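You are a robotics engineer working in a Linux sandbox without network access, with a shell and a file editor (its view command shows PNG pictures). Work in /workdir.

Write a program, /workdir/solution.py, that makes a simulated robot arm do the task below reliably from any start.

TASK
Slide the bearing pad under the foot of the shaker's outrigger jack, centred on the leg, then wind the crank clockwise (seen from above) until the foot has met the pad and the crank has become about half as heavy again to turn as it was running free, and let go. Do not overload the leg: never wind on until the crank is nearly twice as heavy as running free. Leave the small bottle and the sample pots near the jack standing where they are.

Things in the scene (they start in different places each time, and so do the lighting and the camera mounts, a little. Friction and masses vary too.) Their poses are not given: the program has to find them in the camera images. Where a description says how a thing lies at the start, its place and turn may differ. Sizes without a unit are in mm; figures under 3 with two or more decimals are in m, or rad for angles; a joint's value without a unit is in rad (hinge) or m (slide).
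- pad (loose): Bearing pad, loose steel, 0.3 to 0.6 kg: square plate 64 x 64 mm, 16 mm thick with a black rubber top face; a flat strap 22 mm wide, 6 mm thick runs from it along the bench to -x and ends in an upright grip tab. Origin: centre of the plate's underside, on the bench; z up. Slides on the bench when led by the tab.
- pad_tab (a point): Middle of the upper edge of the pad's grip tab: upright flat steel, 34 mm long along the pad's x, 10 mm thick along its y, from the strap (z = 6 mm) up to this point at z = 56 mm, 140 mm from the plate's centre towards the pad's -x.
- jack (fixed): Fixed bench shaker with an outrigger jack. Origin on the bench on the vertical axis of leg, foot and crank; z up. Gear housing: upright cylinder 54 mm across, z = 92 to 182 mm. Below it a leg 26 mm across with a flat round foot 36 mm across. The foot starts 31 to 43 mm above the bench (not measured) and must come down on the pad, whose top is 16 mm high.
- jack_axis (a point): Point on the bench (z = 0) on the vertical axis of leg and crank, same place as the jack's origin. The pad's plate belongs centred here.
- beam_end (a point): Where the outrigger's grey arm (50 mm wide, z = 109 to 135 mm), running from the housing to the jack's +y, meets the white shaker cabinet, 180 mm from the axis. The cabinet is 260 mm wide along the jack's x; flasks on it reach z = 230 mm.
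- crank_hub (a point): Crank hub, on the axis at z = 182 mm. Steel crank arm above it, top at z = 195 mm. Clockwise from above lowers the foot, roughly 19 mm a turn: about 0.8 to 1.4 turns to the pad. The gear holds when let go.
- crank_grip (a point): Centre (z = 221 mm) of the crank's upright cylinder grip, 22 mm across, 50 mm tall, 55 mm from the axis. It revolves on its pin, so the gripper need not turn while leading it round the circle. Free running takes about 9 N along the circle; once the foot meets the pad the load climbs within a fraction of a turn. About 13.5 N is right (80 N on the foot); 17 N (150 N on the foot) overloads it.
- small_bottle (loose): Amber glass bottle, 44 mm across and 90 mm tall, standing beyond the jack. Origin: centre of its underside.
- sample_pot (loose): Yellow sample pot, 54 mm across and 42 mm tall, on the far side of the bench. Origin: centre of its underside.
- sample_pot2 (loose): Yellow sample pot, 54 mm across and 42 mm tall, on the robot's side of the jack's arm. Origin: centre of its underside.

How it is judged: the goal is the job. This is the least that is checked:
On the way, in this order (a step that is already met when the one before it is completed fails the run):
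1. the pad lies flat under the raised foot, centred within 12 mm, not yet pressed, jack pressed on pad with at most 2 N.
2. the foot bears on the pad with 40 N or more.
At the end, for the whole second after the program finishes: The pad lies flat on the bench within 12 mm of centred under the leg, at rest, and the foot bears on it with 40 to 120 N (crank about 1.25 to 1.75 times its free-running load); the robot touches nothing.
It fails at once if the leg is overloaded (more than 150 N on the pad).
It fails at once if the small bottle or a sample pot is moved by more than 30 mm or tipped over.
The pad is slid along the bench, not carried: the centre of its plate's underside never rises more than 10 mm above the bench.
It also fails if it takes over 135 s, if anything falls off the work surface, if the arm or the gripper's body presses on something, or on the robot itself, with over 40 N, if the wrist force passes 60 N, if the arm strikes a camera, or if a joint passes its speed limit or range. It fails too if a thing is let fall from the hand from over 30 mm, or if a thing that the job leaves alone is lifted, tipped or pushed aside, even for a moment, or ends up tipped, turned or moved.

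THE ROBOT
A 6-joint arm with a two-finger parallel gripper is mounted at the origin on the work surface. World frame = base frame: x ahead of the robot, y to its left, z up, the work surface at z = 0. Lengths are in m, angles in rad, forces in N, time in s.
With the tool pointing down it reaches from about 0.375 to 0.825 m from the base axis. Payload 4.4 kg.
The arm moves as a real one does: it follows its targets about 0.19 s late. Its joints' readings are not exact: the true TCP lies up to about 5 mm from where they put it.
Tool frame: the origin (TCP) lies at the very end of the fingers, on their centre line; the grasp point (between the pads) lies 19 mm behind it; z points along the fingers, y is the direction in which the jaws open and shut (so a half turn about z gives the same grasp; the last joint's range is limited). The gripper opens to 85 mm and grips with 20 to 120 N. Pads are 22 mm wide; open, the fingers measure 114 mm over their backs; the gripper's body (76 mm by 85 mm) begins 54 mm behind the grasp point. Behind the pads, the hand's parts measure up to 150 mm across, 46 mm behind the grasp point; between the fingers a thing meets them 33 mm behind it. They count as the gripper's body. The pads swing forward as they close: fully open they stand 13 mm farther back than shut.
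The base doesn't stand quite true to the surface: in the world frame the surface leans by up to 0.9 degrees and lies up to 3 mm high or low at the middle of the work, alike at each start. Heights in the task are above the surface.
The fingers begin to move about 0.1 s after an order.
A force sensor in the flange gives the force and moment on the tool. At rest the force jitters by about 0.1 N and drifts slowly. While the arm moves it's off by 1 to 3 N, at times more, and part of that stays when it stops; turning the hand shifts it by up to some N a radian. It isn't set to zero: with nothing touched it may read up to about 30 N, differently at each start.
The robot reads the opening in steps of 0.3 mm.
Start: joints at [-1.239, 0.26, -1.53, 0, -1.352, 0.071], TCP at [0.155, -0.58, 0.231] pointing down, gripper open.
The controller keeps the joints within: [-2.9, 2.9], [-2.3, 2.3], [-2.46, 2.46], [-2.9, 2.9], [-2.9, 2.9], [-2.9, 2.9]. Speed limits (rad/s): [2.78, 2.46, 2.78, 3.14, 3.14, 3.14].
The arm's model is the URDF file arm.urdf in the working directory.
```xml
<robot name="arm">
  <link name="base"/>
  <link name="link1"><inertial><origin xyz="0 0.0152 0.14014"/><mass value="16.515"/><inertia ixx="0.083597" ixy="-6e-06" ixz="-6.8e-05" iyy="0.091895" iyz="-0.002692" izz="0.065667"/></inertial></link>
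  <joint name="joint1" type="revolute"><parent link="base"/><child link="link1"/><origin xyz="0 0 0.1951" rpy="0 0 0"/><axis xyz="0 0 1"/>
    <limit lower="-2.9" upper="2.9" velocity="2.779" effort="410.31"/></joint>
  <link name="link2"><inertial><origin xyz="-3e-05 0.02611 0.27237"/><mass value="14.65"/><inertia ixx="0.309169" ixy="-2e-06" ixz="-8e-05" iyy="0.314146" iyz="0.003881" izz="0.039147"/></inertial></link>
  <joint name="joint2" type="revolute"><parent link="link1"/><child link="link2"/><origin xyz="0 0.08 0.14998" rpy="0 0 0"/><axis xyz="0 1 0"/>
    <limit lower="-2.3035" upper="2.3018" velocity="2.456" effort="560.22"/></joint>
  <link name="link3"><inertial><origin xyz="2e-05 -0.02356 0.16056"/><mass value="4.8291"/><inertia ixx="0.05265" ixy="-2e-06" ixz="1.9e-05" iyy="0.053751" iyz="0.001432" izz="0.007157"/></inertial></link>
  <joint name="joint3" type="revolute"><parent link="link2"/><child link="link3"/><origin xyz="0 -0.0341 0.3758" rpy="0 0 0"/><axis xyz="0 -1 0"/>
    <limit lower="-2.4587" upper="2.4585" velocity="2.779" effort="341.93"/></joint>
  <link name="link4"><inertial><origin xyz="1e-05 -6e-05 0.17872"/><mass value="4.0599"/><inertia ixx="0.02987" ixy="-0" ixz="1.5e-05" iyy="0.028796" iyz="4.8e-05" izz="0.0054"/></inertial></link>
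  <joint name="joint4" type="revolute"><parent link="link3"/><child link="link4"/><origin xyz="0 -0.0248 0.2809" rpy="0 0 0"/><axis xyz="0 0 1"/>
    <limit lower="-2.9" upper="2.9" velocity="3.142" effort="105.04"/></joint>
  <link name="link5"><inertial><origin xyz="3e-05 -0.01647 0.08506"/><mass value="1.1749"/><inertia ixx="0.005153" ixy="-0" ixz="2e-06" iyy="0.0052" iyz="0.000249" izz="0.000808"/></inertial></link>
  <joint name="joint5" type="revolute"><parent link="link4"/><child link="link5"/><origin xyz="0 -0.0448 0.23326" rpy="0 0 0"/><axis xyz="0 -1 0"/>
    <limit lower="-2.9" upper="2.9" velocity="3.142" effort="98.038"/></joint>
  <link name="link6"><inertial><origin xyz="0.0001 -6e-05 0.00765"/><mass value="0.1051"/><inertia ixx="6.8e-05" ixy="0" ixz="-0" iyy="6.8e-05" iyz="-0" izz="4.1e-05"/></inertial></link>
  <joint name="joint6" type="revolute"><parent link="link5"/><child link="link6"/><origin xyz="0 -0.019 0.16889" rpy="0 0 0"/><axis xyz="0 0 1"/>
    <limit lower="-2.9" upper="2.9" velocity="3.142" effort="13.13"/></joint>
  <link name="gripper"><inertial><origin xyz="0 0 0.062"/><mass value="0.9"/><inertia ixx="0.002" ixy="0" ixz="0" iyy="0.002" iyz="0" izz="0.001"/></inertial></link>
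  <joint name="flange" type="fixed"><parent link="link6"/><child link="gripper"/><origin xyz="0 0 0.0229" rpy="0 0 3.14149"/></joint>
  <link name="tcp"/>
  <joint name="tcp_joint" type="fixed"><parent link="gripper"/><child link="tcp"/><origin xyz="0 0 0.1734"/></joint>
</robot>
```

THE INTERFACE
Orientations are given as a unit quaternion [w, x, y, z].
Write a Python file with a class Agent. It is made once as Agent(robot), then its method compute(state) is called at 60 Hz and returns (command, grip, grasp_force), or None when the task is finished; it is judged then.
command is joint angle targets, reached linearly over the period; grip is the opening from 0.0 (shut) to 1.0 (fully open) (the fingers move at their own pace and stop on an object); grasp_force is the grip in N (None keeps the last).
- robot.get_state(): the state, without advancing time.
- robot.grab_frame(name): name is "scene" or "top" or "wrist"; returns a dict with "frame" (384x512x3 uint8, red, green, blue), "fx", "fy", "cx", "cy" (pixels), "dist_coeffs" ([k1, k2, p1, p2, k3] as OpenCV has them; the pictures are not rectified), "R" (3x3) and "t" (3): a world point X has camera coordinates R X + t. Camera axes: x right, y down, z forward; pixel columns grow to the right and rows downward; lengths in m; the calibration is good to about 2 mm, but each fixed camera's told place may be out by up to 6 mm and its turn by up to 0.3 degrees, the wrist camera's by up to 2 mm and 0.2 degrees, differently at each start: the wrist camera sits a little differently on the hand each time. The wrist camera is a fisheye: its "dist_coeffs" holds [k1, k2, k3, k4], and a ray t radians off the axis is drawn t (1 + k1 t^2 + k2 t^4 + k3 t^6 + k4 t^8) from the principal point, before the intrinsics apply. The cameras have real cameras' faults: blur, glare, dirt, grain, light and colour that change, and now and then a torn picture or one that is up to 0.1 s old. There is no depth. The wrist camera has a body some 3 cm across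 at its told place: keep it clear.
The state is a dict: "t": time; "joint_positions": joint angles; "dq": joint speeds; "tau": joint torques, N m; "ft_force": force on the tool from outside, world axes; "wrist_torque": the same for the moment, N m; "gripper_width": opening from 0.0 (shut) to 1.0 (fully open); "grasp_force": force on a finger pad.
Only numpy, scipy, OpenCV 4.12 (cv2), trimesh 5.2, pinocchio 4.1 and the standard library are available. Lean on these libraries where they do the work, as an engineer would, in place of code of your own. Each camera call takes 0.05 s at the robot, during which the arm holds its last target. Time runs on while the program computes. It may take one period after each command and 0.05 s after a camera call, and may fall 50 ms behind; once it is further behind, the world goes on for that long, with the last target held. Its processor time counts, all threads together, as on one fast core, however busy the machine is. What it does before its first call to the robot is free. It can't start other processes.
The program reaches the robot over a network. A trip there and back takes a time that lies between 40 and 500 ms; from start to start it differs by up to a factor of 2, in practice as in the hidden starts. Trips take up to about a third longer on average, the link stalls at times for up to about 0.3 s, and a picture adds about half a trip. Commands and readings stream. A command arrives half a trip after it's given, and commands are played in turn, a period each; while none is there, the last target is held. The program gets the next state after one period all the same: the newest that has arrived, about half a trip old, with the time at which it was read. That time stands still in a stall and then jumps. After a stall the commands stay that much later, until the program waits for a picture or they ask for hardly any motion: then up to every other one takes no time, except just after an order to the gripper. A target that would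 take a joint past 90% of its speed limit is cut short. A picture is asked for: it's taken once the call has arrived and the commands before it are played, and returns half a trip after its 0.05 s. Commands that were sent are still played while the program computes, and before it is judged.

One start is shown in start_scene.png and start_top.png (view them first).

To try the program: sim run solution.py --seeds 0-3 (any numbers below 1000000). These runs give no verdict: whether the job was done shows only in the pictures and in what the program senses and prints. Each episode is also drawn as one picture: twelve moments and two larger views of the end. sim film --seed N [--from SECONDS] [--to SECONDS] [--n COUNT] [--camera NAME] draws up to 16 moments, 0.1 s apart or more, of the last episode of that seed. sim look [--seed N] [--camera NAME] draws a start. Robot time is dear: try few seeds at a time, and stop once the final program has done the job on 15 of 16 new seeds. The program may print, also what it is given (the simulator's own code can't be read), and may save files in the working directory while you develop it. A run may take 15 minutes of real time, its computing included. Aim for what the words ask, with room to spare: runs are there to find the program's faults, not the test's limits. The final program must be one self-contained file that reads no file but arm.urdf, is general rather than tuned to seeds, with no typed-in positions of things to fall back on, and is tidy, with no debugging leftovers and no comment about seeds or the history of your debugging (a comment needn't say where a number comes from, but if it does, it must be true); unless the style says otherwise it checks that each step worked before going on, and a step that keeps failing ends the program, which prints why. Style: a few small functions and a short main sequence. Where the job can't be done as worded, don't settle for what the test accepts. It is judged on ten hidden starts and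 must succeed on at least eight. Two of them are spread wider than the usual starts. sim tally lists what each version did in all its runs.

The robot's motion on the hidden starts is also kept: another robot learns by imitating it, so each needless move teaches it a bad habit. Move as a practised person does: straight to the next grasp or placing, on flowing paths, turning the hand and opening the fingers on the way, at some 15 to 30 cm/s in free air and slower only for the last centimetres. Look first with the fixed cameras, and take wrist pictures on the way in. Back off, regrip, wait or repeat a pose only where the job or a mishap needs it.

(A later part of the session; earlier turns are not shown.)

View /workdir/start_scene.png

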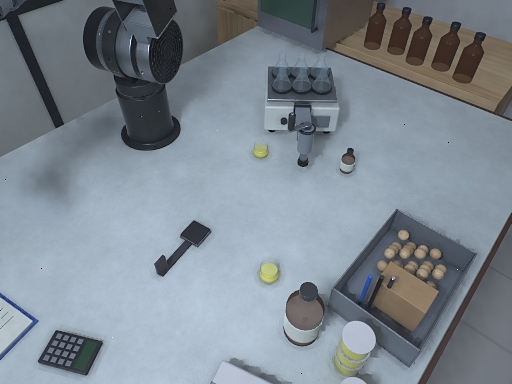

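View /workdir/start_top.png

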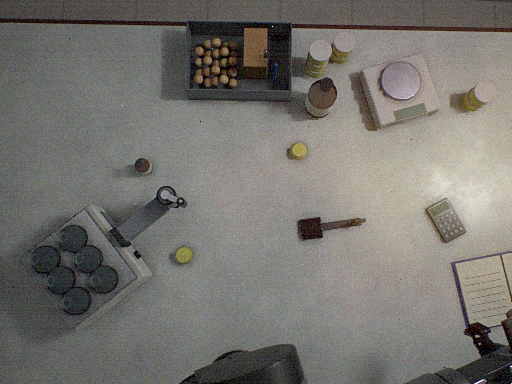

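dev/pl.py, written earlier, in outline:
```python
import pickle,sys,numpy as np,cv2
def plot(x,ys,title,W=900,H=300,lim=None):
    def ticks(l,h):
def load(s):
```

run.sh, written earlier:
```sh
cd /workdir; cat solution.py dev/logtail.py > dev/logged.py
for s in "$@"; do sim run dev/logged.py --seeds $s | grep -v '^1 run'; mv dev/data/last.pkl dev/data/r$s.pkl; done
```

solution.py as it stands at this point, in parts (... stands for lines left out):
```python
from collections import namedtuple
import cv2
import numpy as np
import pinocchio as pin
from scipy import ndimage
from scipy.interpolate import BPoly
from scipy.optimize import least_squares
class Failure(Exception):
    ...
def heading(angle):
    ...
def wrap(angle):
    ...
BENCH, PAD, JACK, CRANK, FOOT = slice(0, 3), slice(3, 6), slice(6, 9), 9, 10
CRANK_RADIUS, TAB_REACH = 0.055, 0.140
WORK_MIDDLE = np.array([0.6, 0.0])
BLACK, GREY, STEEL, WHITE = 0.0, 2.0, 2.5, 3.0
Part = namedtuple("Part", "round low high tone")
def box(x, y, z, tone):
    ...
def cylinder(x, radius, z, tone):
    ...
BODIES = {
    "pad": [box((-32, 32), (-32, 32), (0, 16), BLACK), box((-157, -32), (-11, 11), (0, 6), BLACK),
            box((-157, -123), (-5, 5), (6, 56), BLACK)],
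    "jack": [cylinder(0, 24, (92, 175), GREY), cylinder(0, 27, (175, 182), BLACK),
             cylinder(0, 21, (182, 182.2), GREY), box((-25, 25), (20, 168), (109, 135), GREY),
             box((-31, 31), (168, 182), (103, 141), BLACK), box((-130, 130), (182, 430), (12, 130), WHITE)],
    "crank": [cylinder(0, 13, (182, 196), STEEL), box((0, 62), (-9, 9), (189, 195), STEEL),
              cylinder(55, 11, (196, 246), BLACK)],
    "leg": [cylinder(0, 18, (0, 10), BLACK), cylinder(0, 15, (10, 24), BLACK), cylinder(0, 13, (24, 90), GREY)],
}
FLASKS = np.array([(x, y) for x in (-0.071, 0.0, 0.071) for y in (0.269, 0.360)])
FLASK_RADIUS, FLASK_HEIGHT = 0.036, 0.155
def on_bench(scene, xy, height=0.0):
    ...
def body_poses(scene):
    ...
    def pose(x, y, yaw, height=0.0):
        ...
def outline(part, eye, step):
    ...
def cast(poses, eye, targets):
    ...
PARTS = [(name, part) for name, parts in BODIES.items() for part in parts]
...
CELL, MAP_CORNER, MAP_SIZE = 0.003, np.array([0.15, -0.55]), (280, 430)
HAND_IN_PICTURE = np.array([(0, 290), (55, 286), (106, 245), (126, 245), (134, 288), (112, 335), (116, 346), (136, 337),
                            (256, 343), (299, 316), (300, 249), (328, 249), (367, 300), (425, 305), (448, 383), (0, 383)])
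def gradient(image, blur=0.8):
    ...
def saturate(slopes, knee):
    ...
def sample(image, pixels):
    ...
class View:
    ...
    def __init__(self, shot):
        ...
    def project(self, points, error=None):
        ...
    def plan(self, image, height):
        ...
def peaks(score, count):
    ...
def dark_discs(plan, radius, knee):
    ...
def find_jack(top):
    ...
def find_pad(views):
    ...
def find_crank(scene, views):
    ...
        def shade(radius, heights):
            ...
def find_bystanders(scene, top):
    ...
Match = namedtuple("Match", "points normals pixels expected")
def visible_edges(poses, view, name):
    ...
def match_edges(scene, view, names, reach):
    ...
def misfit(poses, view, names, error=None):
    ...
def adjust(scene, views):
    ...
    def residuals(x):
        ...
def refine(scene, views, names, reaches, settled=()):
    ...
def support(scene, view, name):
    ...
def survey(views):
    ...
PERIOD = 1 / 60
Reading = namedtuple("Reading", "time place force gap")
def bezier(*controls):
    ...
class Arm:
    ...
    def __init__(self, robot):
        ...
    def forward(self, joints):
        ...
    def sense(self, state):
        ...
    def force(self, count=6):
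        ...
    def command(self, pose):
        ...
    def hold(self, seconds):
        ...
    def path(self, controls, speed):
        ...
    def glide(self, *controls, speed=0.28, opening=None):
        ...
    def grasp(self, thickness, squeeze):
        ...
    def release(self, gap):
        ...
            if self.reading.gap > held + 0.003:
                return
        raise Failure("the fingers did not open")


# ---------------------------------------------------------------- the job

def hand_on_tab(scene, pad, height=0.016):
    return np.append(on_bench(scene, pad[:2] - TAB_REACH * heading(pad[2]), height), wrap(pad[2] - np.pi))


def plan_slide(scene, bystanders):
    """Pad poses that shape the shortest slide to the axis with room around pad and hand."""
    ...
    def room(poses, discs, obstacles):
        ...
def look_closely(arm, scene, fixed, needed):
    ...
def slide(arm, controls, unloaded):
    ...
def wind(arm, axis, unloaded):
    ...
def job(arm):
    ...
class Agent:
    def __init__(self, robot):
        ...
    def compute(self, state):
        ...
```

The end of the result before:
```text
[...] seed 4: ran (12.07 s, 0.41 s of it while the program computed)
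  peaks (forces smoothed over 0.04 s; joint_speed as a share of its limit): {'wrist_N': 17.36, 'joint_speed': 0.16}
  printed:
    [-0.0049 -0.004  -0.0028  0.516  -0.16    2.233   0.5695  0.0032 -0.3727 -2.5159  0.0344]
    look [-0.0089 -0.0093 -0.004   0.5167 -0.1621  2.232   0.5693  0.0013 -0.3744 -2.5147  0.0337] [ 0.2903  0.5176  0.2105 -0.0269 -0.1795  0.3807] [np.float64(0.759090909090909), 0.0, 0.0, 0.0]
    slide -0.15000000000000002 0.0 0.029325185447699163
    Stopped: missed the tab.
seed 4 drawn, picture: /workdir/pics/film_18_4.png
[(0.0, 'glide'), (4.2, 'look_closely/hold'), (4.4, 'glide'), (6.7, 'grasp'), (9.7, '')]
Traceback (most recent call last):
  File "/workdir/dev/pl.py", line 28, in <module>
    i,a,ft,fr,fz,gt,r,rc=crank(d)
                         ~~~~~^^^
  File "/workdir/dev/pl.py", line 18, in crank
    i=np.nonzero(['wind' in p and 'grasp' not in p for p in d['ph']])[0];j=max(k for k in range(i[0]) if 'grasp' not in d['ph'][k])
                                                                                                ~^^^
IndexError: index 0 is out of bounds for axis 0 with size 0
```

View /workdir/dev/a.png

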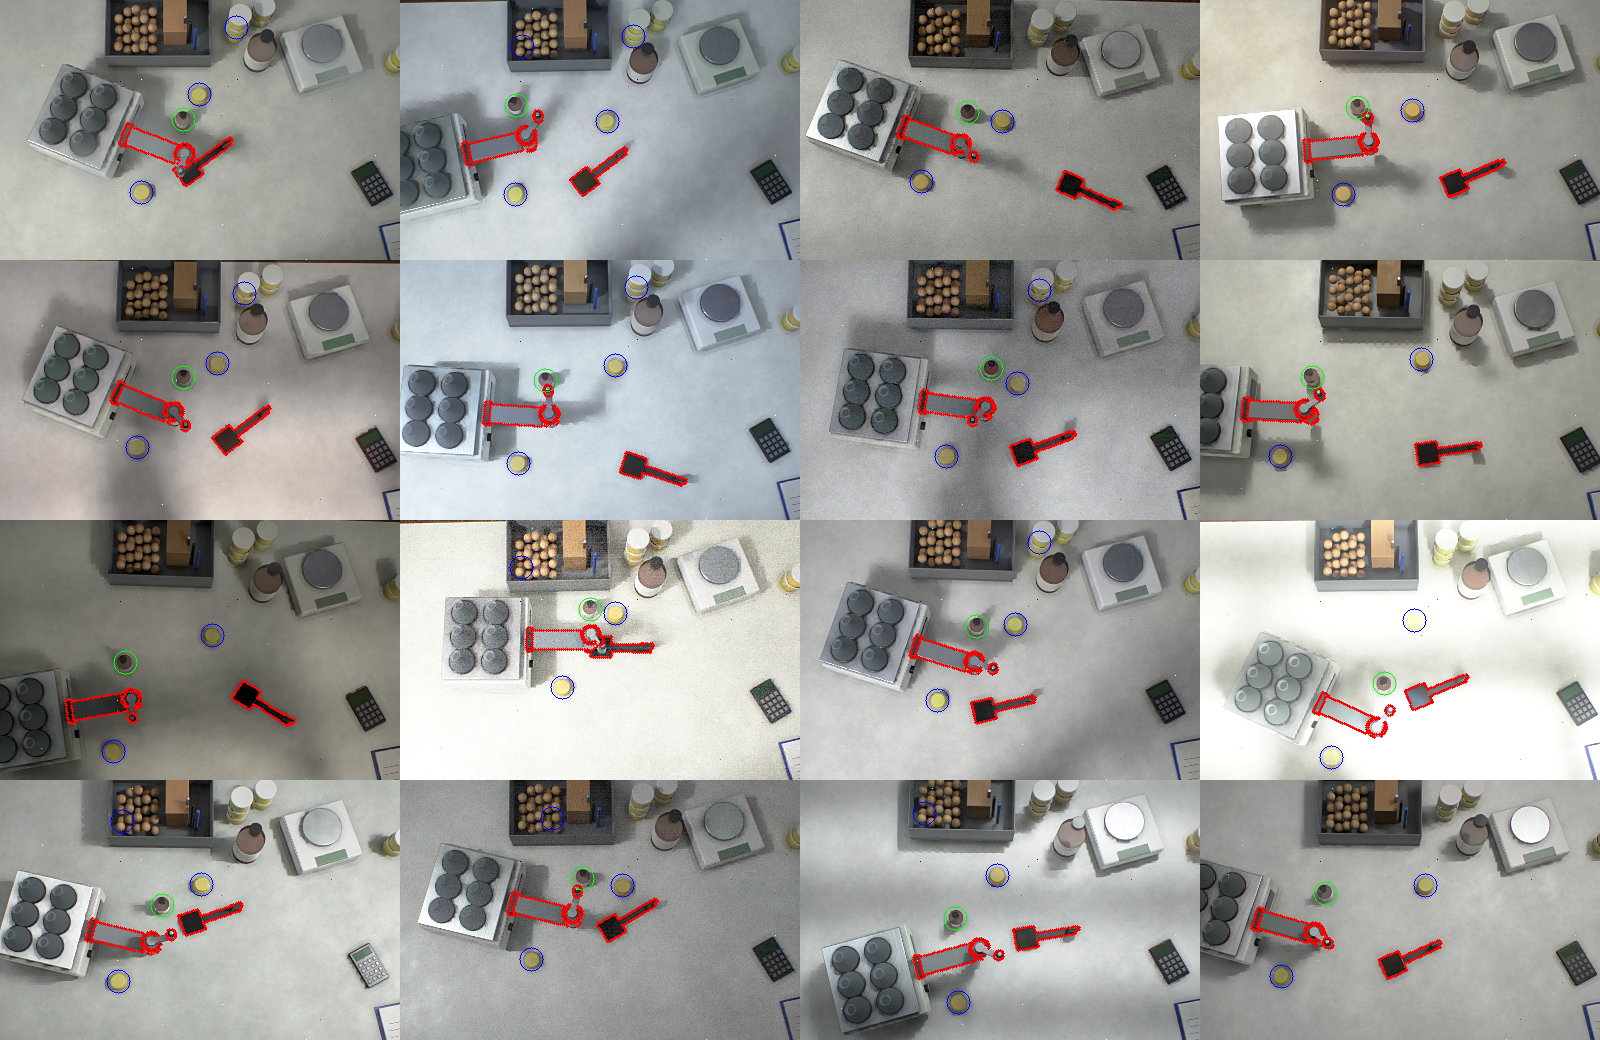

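```bash
cd /workdir; python -c "
import sys;sys.path.insert(0,'dev')
from pl import *
d=load(4)
for k in range(0,len(d['t']),12): print(round(d['t'][k],2),d['ph'][k],d['cmd'][k],d['p'][k]*1000,d['F'][k]-d['F'][0],round(d['w'][k]*85,1),round(d['gf'][k],1))
"; sim film --seed 4 --from 6 --to 9 --n 4 --camera wrist; cp $(ls -t pics/* | head -1) dev/b.png
```

View /workdir/dev/b.png

```text
0.0 job/glide [ 0.155 -0.579  0.231 -1.31 ] [ 154.633 -579.409  230.715] [0. 0. 0.] 84.9 0.0
1.7 job/glide [ 0.162 -0.574  0.231 -1.303] [ 154.608 -579.388  230.695] [-0.059 -0.098 -0.207] 84.9 0.0
1.87 job/glide [ 0.194 -0.552  0.23  -1.275] [ 154.596 -579.429  230.73 ] [ 0.19   0.142 -0.226] 84.9 0.0
2.01 job/glide [ 0.238 -0.522  0.229 -1.235] [ 154.625 -579.437  230.728] [0.023 0.32  0.027] 84.9 0.0
2.31 job/glide [ 0.282 -0.491  0.227 -1.196] [ 161.342 -576.304  231.107] [-0.836  0.411  0.197] 84.9 0.0
2.51 job/glide [ 0.327 -0.461  0.225 -1.156] [ 191.334 -554.329  229.549] [-0.508 -0.793 -0.523] 84.9 0.0
2.71 job/glide [ 0.371 -0.43   0.222 -1.116] [ 231.47  -527.126  231.311] [ 0.639 -0.366 -0.496] 84.9 0.0
2.88 job/glide [ 0.415 -0.399  0.218 -1.077] [ 265.413 -503.715  230.374] [-0.033 -0.065 -0.713] 84.9 0.0
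3.08 job/glide [ 0.459 -0.369  0.212 -1.037] [ 304.941 -475.968  228.164] [ 0.776 -0.138 -0.326] 84.9 0.0
3.32 job/glide [ 0.503 -0.339  0.205 -0.998] [ 345.564 -447.896  226.976] [ 1.824 -1.295  1.658] 84.9 0.0
3.37 job/glide [ 0.547 -0.309  0.193 -0.959] [ 352.616 -442.783  226.979] [ 1.806 -0.082  1.019] 84.9 0.0
3.71 job/glide [ 0.583 -0.284  0.176 -0.926] [ 419.898 -390.972  217.822] [ 1.192 -0.262  1.011] 84.9 0.0
3.85 job/glide [ 0.601 -0.271  0.156 -0.91 ] [ 451.226 -369.799  213.954] [ 0.816 -1.014  0.602] 84.9 0.0
3.97 job/glide [ 0.603 -0.27   0.146 -0.909] [ 476.635 -352.221  209.914] [ 1.263 -2.392 -1.118] 84.9 0.0
4.27 job/look_closely/hold [ 0.603 -0.27   0.146 -0.909] [ 541.409 -307.879  194.682] [ 1.334 -1.364 -1.991] 84.9 0.0
5.38 job/glide [ 0.603 -0.27   0.145 -0.909] [ 603.177 -270.315  147.277] [ 1.899 -0.882  0.012] 84.9 0.0
5.54 job/glide [ 0.603 -0.271  0.133 -0.909] [ 603.176 -270.207  146.874] [ 2.059 -1.229 -0.21 ] 84.9 0.0
5.78 job/glide [ 0.603 -0.272  0.101 -0.909] [ 602.813 -270.09   145.691] [ 2.052 -0.857 -0.14 ] 84.9 0.0
5.86 job/glide [ 0.603 -0.272  0.065 -0.909] [ 602.773 -270.081  145.647] [ 1.773 -1.021 -0.206] 84.9 0.0
6.16 job/glide [ 0.603 -0.272  0.034 -0.91 ] [ 604.825 -270.813  144.757] [ 1.851 -1.488 -0.646] 81.5 0.0
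6.36 job/glide [ 0.603 -0.273  0.015 -0.91 ] [ 606.982 -271.6    128.238] [ 0.697 -1.804  0.671] 69.5 0.0
6.58 job/glide [ 0.603 -0.273  0.008 -0.91 ] [ 602.902 -270.074   84.842] [ 1.296 -0.738 -0.443] 56.0 0.0
6.73 job/grasp [ 0.603 -0.273  0.008 -0.91 ] [ 602.703 -270.018   57.594] [ 1.762  0.449 -0.061] 47.1 0.0
6.91 job/grasp [ 0.603 -0.273  0.008 -0.91 ] [ 602.611 -270.747   32.251] [ 2.841 -0.477 -0.006] 36.6 0.0
7.12 job/grasp [ 0.603 -0.273  0.008 -0.91 ] [ 602.312 -272.103   13.812] [ 2.551 -1.709 -0.698] 35.7 0.0
7.3 job/grasp [ 0.603 -0.273  0.008 -0.91 ] [ 602.909 -272.517    9.559] [ 3.02  -1.25   0.359] 35.7 0.0
7.45 job/grasp [ 0.603 -0.273  0.008 -0.91 ] [ 603.431 -272.727    9.502] [-1.311 -0.178 12.606] 19.1 39.5
7.76 job/grasp [ 0.603 -0.273  0.008 -0.91 ] [ 603.433 -272.689    9.514] [-0.795 -0.289 16.608] 17.5 58.3
7.97 job/grasp [ 0.603 -0.273  0.008 -0.91 ] [ 603.39  -272.715    9.472] [-0.995 -0.233 16.856] 17.5 58.3
8.19 job/grasp [ 0.603 -0.273  0.008 -0.91 ] [ 603.437 -272.76     9.542] [-1.216 -0.027 16.993] 17.5 58.3
8.32 job/grasp [ 0.603 -0.273  0.008 -0.91 ] [ 603.445 -272.777    9.56 ] [-1.18  -0.049 17.031] 17.5 58.3
8.59 job/grasp [ 0.603 -0.273  0.008 -0.91 ] [ 603.43  -272.749    9.554] [-1.088 -0.224 16.753] 17.5 58.3
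8.7 job/grasp [ 0.603 -0.273  0.008 -0.91 ] [ 603.447 -272.77     9.568] [-1.071 -0.078 16.658] 17.5 58.3
8.98 job/grasp [ 0.603 -0.273  0.008 -0.91 ] [ 603.445 -272.768    9.554] [-1.376 -0.344 16.719] 17.5 58.3
9.16 job/grasp [ 0.603 -0.273  0.008 -0.91 ] [ 603.463 -272.76     9.561] [-1.276 -0.154 16.908] 17.5 58.3
9.38 job/grasp [ 0.603 -0.273  0.008 -0.91 ] [ 603.428 -272.733    9.541] [-1.21  -0.175 17.07 ] 17.5 58.3
9.58 job/grasp [ 0.603 -0.273  0.008 -0.91 ] [ 603.425 -272.758    9.512] [-0.982 -0.331 17.085] 17.5 58.3
picture: /workdir/pics/part_0_4.png
```

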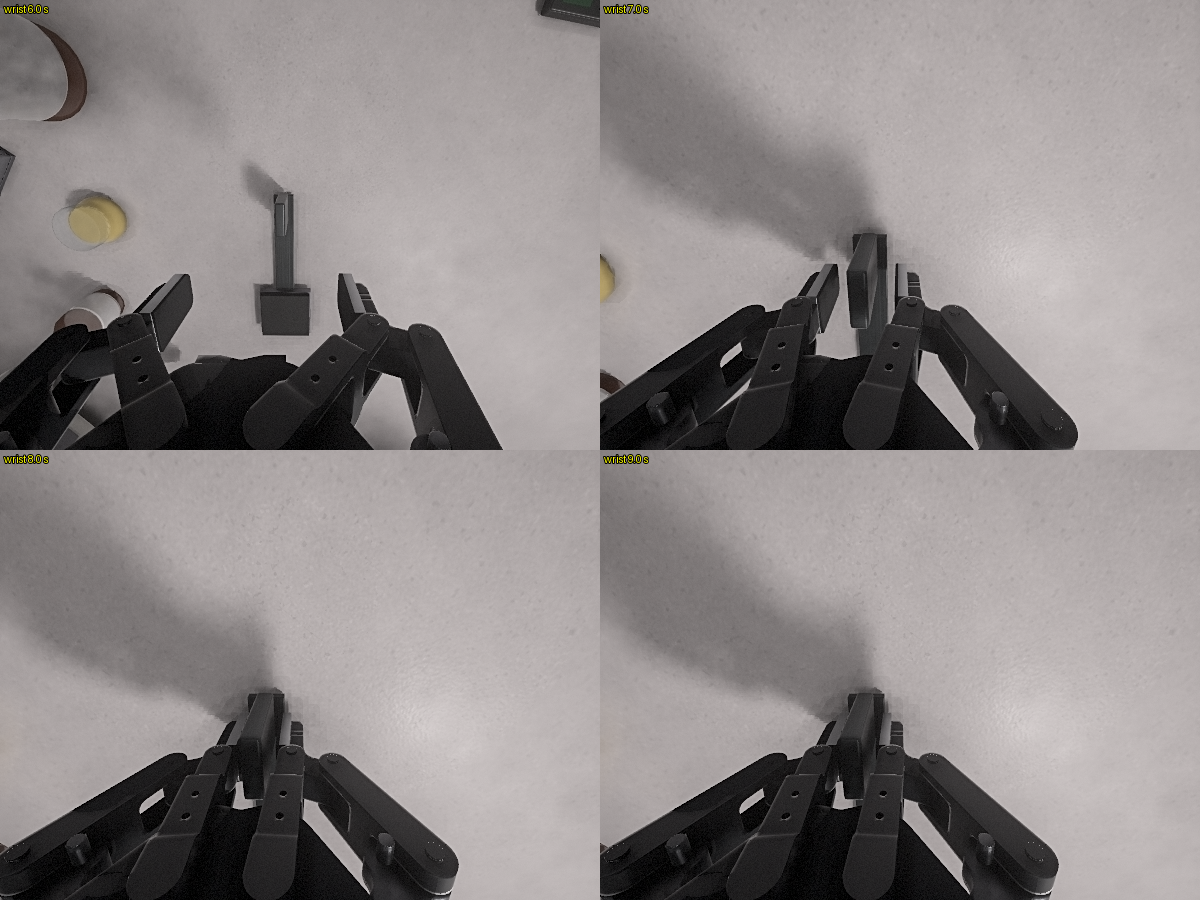

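```bash
cd /workdir; sim film --seed 4 --from 7.2 --to 9 --n 2 --camera scene; python -c "
import cv2,glob,os,numpy as np
a=cv2.imread('dev/b.png');b=cv2.imread(max(glob.glob('pics/*'),key=os.path.getmtime));print(b.shape)
g=lambda i:(255*(i/255.)**.55).astype(np.uint8)
A=np.hstack([cv2.resize(g(x),None,fx=5,fy=5,interpolation=cv2.INTER_CUBIC) for x in (a[220:380,790:950],a[670:830,190:350])])
h,w=b.shape[:2];k=w/2/512
B=np.hstack([cv2.resize(g(b[int(220*k):int(310*k),int((o+150)*k):int((o+270)*k)]),(800,600),interpolation=cv2.INTER_CUBIC) for o in (0,512)])
cv2.imwrite('dev/a.png',np.vstack([A,B]))"
```

View /workdir/dev/a.png

```text
picture: /workdir/pics/part_1_4.png
(450, 1200, 3)
```

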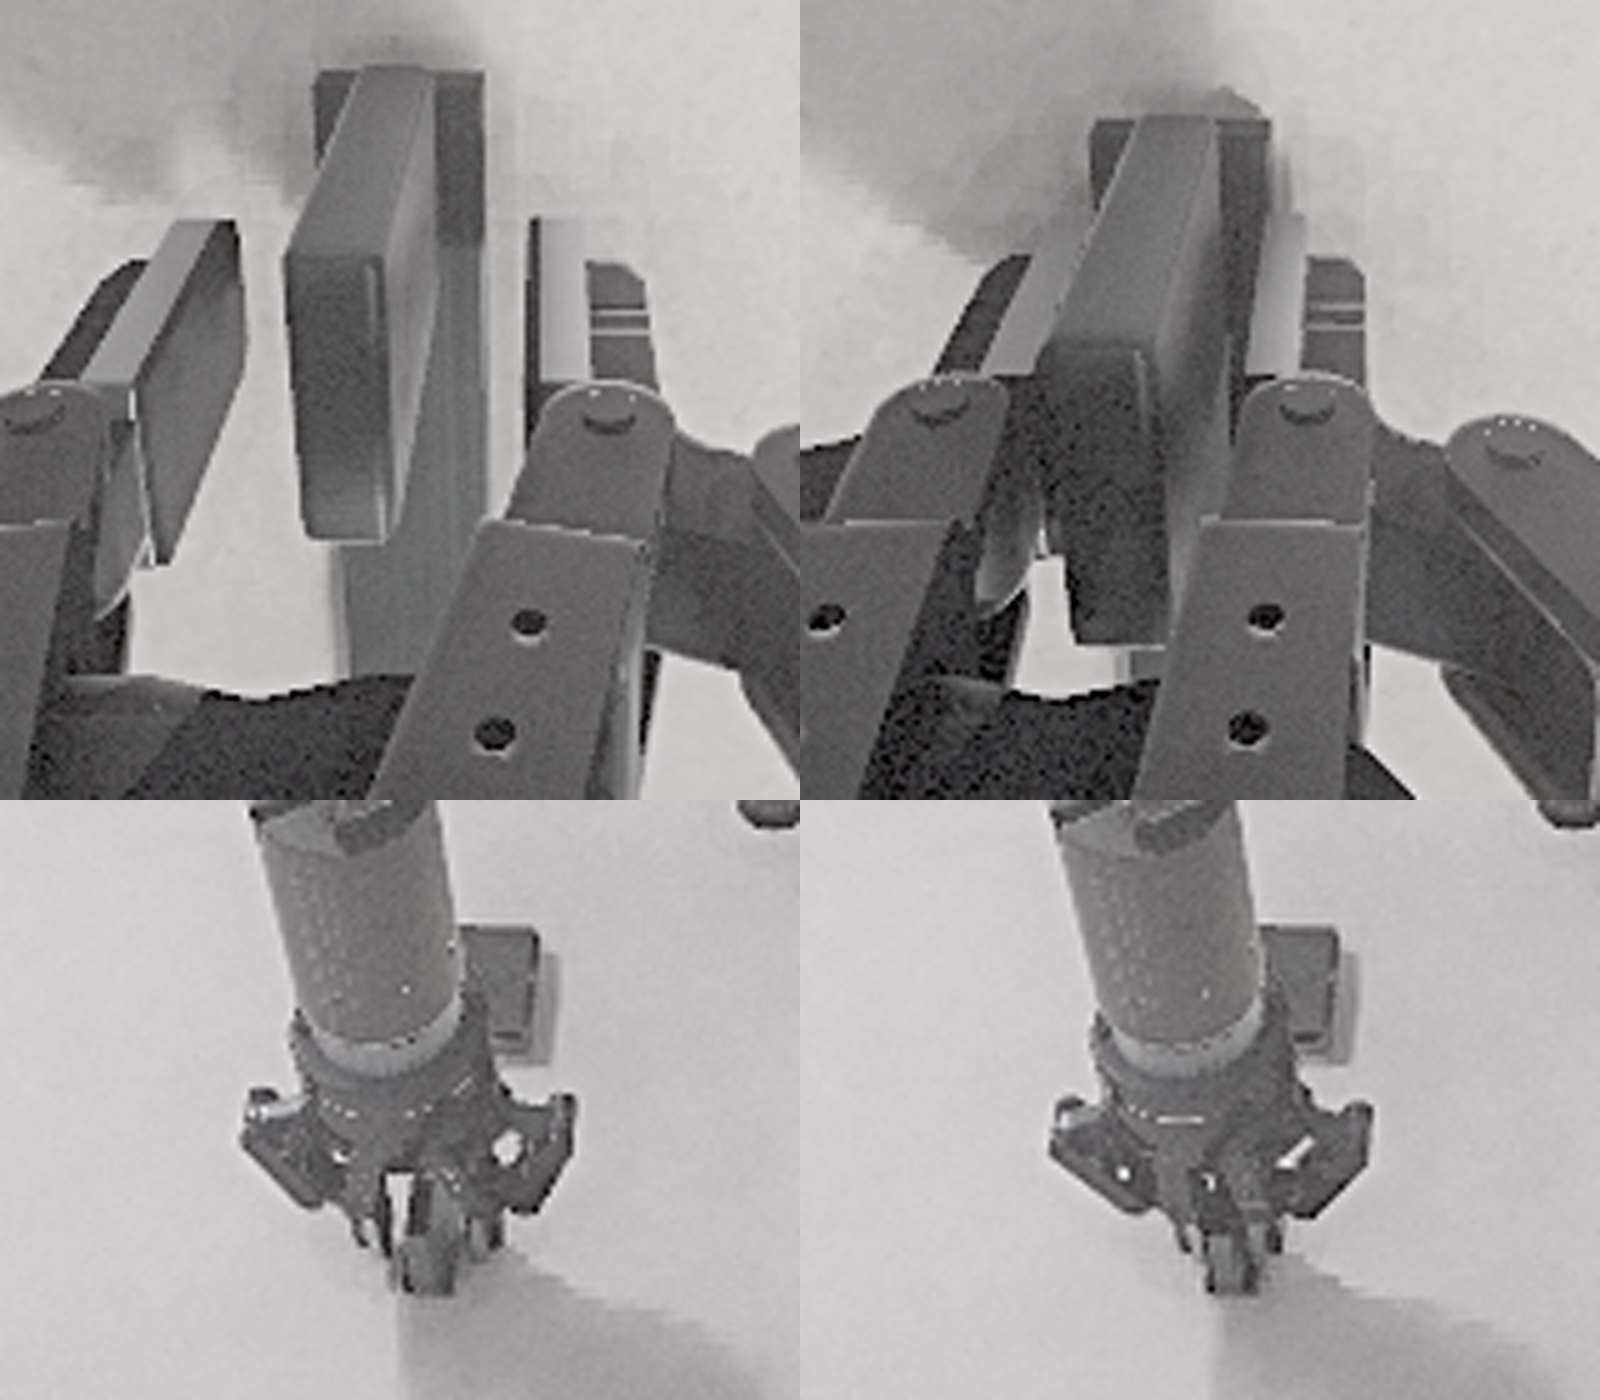

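```bash
cd /workdir; sed -i 's/pad, height=0.016/pad, height=0.028/' solution.py; bash dev/run.sh 4; python dev/pl.py 4
```

View /workdir/dev/a.png

```text
seed 4: ran (10.85 s, 0.42 s of it while the program computed)
  peaks (forces smoothed over 0.04 s; joint_speed as a share of its limit): {'wrist_N': 53.42, 'joint_speed': 0.16}
  printed:
    [-0.0049 -0.004  -0.0028  0.516  -0.16    2.233   0.5695  0.0032 -0.3727 -2.5159  0.0344]
    look [-0.0089 -0.0093 -0.004   0.5167 -0.1621  2.232   0.5693  0.0013 -0.3744 -2.5147  0.0337] [ 0.2903  0.5176  0.2105 -0.0269 -0.1795  0.3807] [np.float64(0.759090909090909), 0.0, 0.0, 0.0]
    slide -0.15000000000000002 0.0 0.029224858370863766
    Stopped: the pad is stuck.
seed 4 drawn, picture: /workdir/pics/film_19_4.png
[(0.0, 'glide'), (4.2, 'look_closely/hold'), (4.4, 'glide'), (6.7, 'grasp'), (7.7, 'slide'), (8.6, '')]
Traceback (most recent call last):
  File "/workdir/dev/pl.py", line 28, in <module>
    i,a,ft,fr,fz,gt,r,rc=crank(d)
                         ~~~~~^^^
  File "/workdir/dev/pl.py", line 18, in crank
    i=np.nonzero(['wind' in p and 'grasp' not in p for p in d['ph']])[0];j=max(k for k in range(i[0]) if 'grasp' not in d['ph'][k])
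                                                                                                ~^^^
IndexError: index 0 is out of bounds for axis 0 with size 0
```

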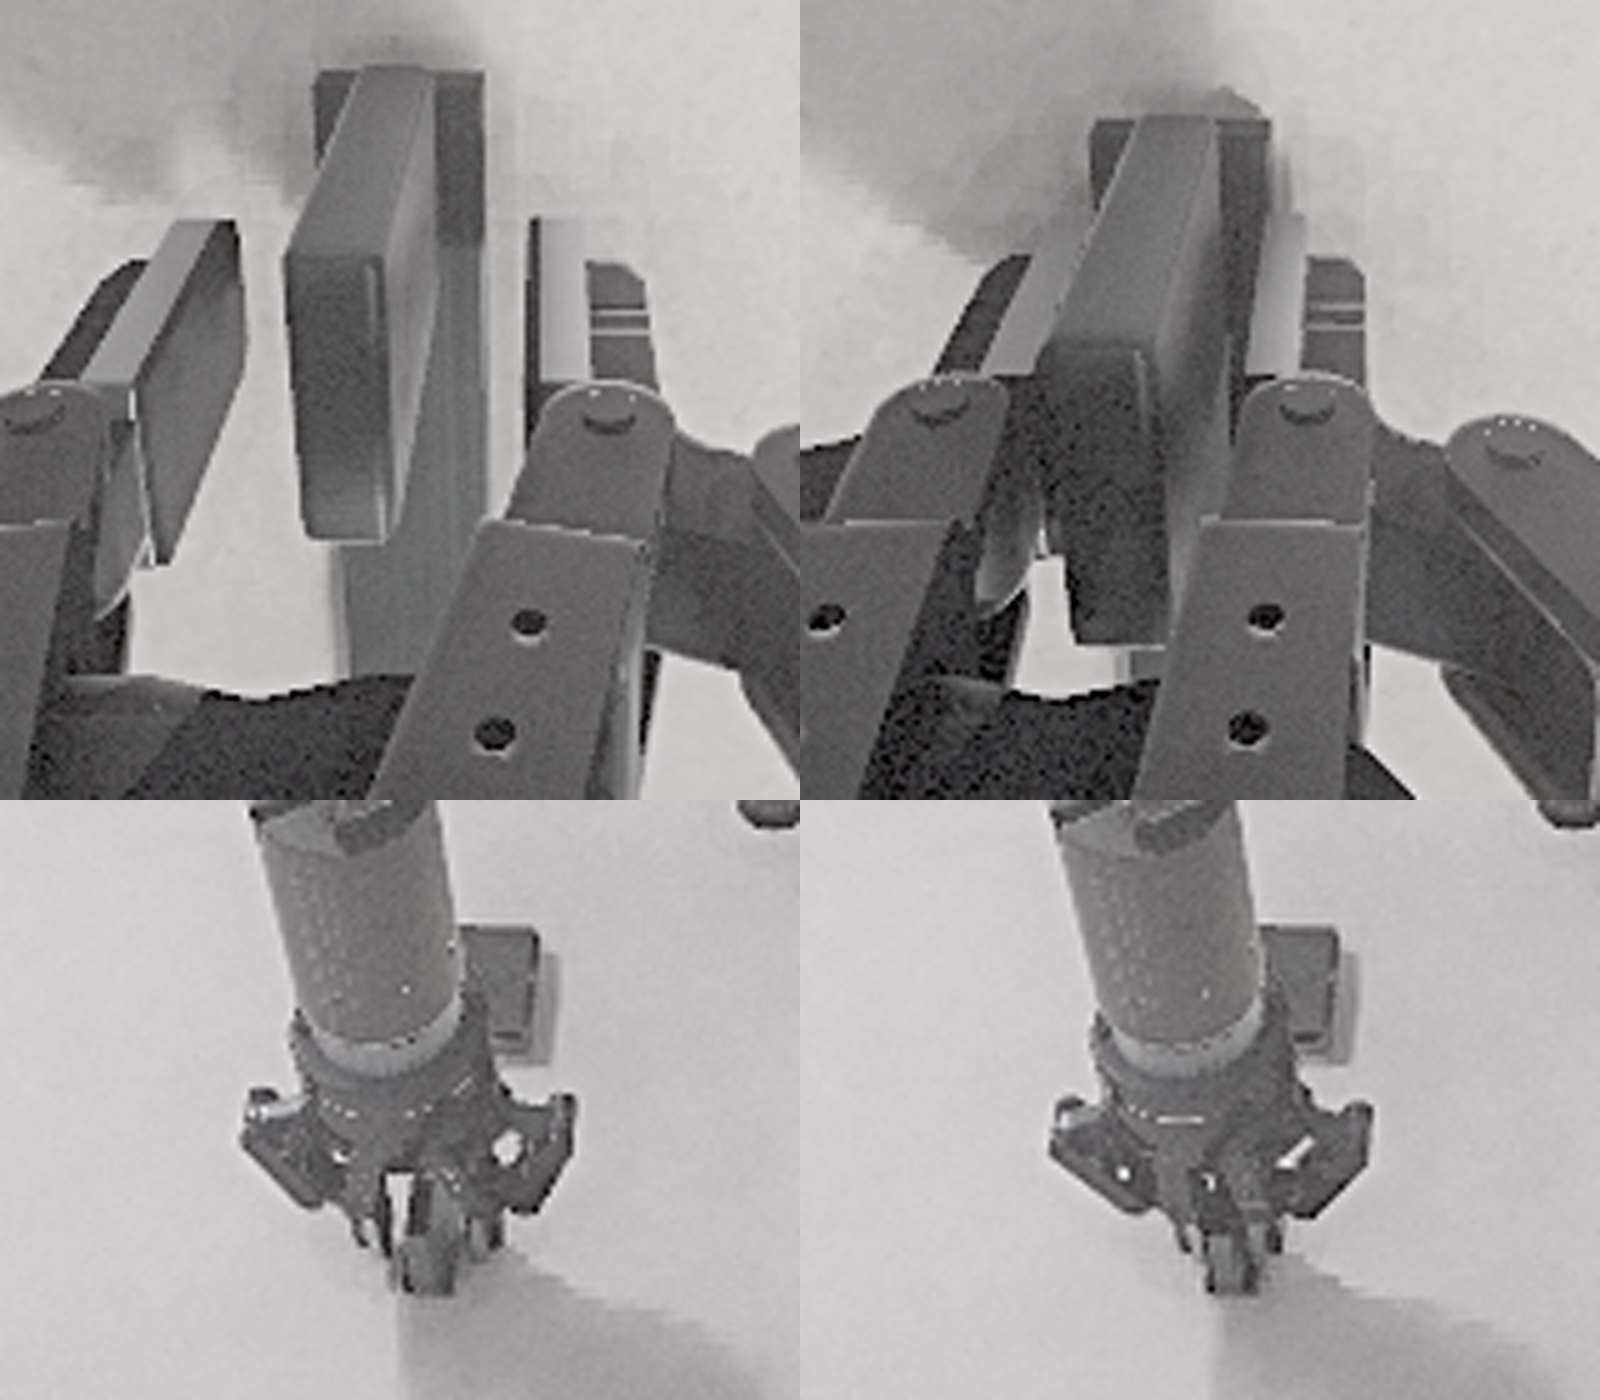

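```bash
cd /workdir; cat > dev/tab.py <<'E'
from pl import *
d=load(sys.argv[1]);a,b,n=map(float,sys.argv[2:5])
for k in np.nonzero((d['t']>a)&(d['t']<b))[0][::int(n)]: print(round(d['t'][k],2),d['ph'][k][4:],(d['cmd'][k]*1000).round(1),(d['p'][k]*1000).round(1),(d['F'][k]-d['F'][0]).round(1),(d['M'][k]-d['M'][0]).round(2),round(d['w'][k]*85,1),round(d['gf'][k],1))
E
python dev/tab.py 4 7.1 9 2
```

```text
7.11 grasp [ 602.9 -272.5   20.2 -909.6] [ 602.5 -272.1   24.7] [ 1.8 -1.4 -0.3] [-0.03 -0.07 -0.07] 35.7 0.0
7.11 grasp [ 602.9 -272.5   20.2 -909.6] [ 602.5 -272.1   24.7] [ 1.8 -1.4 -0.3] [-0.03 -0.07 -0.07] 35.7 0.0
7.12 grasp [ 602.9 -272.5   20.2 -909.6] [ 602.6 -272.1   24.4] [ 2.2 -1.5 -0.6] [-0.03 -0.07 -0.08] 35.7 0.0
7.15 grasp [ 602.9 -272.5   20.2 -909.6] [ 602.7 -272.2   23.3] [ 2.4 -1.8 -0. ] [-0.02 -0.07 -0.08] 35.7 0.0
7.18 grasp [ 602.9 -272.5   20.2 -909.6] [ 602.7 -272.3   22.5] [ 2.8 -1.4  0. ] [-0.02 -0.09 -0.08] 35.7 0.0
7.22 grasp [ 602.9 -272.5   20.2 -909.6] [ 602.9 -272.4   22. ] [ 2.3 -1.5 -0. ] [-0.02 -0.07 -0.08] 35.7 0.0
7.25 grasp [ 602.9 -272.5   20.2 -909.6] [ 603.  -272.5   21.7] [ 2.4 -1.1  0. ] [-0.   -0.08 -0.06] 35.7 0.0
7.28 grasp [ 602.9 -272.5   20.2 -909.6] [ 603.1 -272.5   21.4] [ 2.8 -1.2  0.1] [-0.01 -0.08 -0.08] 35.7 0.0
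7.3 grasp [ 602.9 -272.5   20.2 -909.6] [ 603.2 -272.5   21.5] [ 3.  -1.3  0.3] [-0.03 -0.09 -0.07] 34.4 0.0
7.3 grasp [ 602.9 -272.5   20.2 -909.6] [ 603.2 -272.5   21.5] [ 3.  -1.3  0.3] [-0.03 -0.09 -0.07] 34.4 0.0
7.31 grasp [ 602.9 -272.5   20.2 -909.6] [ 603.2 -272.6   21.5] [ 2.9 -1.3  0.4] [-0.01 -0.08 -0.08] 33.2 0.0
7.34 grasp [ 602.9 -272.5   20.2 -909.6] [ 603.4 -272.6   21.4] [ 2.6 -0.8  0.5] [-0.01 -0.09 -0.07] 28.6 0.0
7.38 grasp [ 602.9 -272.5   20.2 -909.6] [ 603.4 -272.6   21.4] [ 2.5 -0.9  0. ] [-0.01 -0.09 -0.07] 23.7 0.0
7.41 grasp [ 602.9 -272.5   20.2 -909.6] [ 603.6 -272.7   21.5] [ 2.5 -1.   0. ] [-0.01 -0.08 -0.08] 18.8 0.0
7.44 grasp [ 602.9 -272.5   20.2 -909.6] [ 603.5 -272.7   21.4] [ 2.4 -1.2 -0.1] [-0.01 -0.07 -0.08] 13.8 0.0
7.48 grasp [ 602.9 -272.5   20.2 -909.6] [ 603.6 -272.7   21.5] [-6.6 -6.5 26.6] [-0.53  1.55  0.08] 9.2 57.7
7.62 grasp [ 602.9 -272.5   20.2 -909.6] [ 603.6 -272.8   21.5] [ 3.7 -1.6 15.5] [-0.14  0.03  0.05] 9.2 60.2
7.66 grasp [ 602.9 -272.5   20.2 -909.6] [ 603.6 -272.8   21.5] [ 3.6 -1.5 16.1] [-0.16  0.03  0.05] 9.2 60.2
7.68 slide [ 602.9 -272.5   20.3 -909.6] [ 603.6 -272.8   21.5] [ 3.7 -1.8 15.3] [-0.16  0.03  0.05] 9.2 60.2
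7.72 slide [ 603.  -272.3   20.4 -909.8] [ 603.6 -272.8   21.5] [ 3.3 -1.6 15.6] [-0.16  0.03  0.05] 9.2 60.2
7.75 slide [ 603.1 -272.    20.4 -910.1] [ 603.6 -272.8   21.5] [ 3.6 -1.6 15.4] [-0.16  0.04  0.04] 9.2 60.2
7.78 slide [ 603.2 -271.3   20.5 -910.8] [ 603.6 -272.8   21.5] [ 3.4 -1.5 15.8] [-0.15  0.02  0.05] 9.2 60.2
7.82 slide [ 603.4 -270.3   20.6 -911.8] [ 603.6 -272.8   21.5] [ 3.9 -1.6 15.9] [-0.16  0.01  0.04] 9.2 60.2
7.85 slide [ 603.8 -268.8   20.7 -913.2] [ 603.6 -272.8   21.5] [ 3.7 -1.6 15.7] [-0.15  0.03  0.05] 9.2 60.2
7.89 slide [ 604.2 -266.9   20.8 -915.1] [ 603.6 -272.8   21.5] [ 3.5 -1.4 15.3] [-0.16  0.03  0.05] 9.2 60.2
7.92 slide [ 604.8 -264.5   20.9 -917.5] [ 603.7 -272.8   21.5] [ 3.6 -1.7 15.5] [-0.16  0.03  0.04] 9.2 60.2
7.96 slide [ 605.4 -261.7   20.9 -920.3] [ 603.6 -272.8   21.5] [ 3.3 -1.5 15.6] [-0.16  0.03  0.04] 9.2 60.2
7.99 slide [ 606.2 -258.4   21.  -923.6] [ 603.6 -272.8   21.5] [ 3.5 -1.5 15.6] [-0.15  0.03  0.03] 9.2 60.2
8.02 slide [ 607.1 -254.7   21.1 -927.2] [ 603.6 -272.7   21.5] [ 3.4 -1.5 15.7] [-0.16  0.03  0.04] 9.2 60.2
8.08 slide [ 608.  -250.6   21.1 -931.2] [ 603.6 -272.7   21.5] [ 3.6 -1.6 15.7] [-0.17  0.02  0.04] 9.2 60.2
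8.12 slide [ 609.  -246.4   21.2 -935.4] [ 603.6 -272.8   21.5] [ 3.5 -1.6 15.6] [-0.16  0.03  0.03] 9.2 60.2
8.15 slide [ 610.  -241.9   21.3 -939.8] [ 603.7 -272.8   21.5] [ 3.3 -1.5 15.5] [-0.16  0.03  0.05] 9.2 60.2
8.18 slide [ 611.  -237.4   21.3 -944.3] [ 603.6 -272.8   21.5] [ 3.6 -1.5 15.4] [-0.16  0.03  0.03] 9.2 60.2
8.22 slide [ 612.1 -232.9   21.4 -948.8] [ 603.6 -272.8   21.5] [ 3.3 -1.3 15.6] [-0.15  0.03  0.03] 9.2 60.2
8.23 slide [ 613.1 -228.3   21.5 -953.2] [ 603.6 -272.8   21.5] [ 3.6 -1.6 15.5] [-0.16  0.02  0.04] 9.2 60.2
8.23 slide [ 614.2 -223.8   21.5 -957.7] [ 603.6 -272.8   21.5] [ 3.6 -1.6 15.5] [-0.16  0.02  0.04] 9.2 60.2
8.25 slide [ 615.2 -219.3   21.6 -962.2] [ 603.6 -272.8   21.5] [ 3.6 -1.6 15.6] [-0.14  0.02  0.04] 9.2 60.2
8.28 slide [ 616.3 -214.7   21.7 -966.7] [ 603.6 -272.8   21.5] [ 3.4 -1.6 15.8] [-0.15  0.02  0.04] 9.2 60.2
8.32 slide [ 617.3 -210.2   21.7 -971.1] [ 603.6 -272.8   21.5] [ 3.7 -1.2 15.1] [-0.16  0.02  0.04] 9.2 60.2
8.35 slide [ 618.4 -205.7   21.8 -975.6] [ 603.6 -272.8   21.5] [ 3.4 -1.7 15.4] [-0.16  0.02  0.04] 9.2 60.2
8.38 slide [ 619.4 -201.1   21.9 -980.1] [ 603.6 -272.8   21.5] [ 4.  -1.7 15.3] [-0.15  0.02  0.05] 9.2 60.2
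8.42 slide [ 620.5 -196.6   21.9 -984.6] [ 603.6 -272.7   21.5] [ 3.2 -1.6 15.4] [-0.17  0.02  0.1 ] 9.2 60.3
8.52 slide [ 621.5 -192.1   22.  -989.1] [ 603.8 -271.9   21.4] [ -1.4 -10.4  50.4] [-2.03  0.98  0.37] 9.2 65.3
8.55  [ 622.1 -189.8   22.1 -991.3] [ 604.3 -270.9   21.4] [ -0.4 -10.3  59.6] [-1.96  0.96  0.38] 9.2 66.6
```

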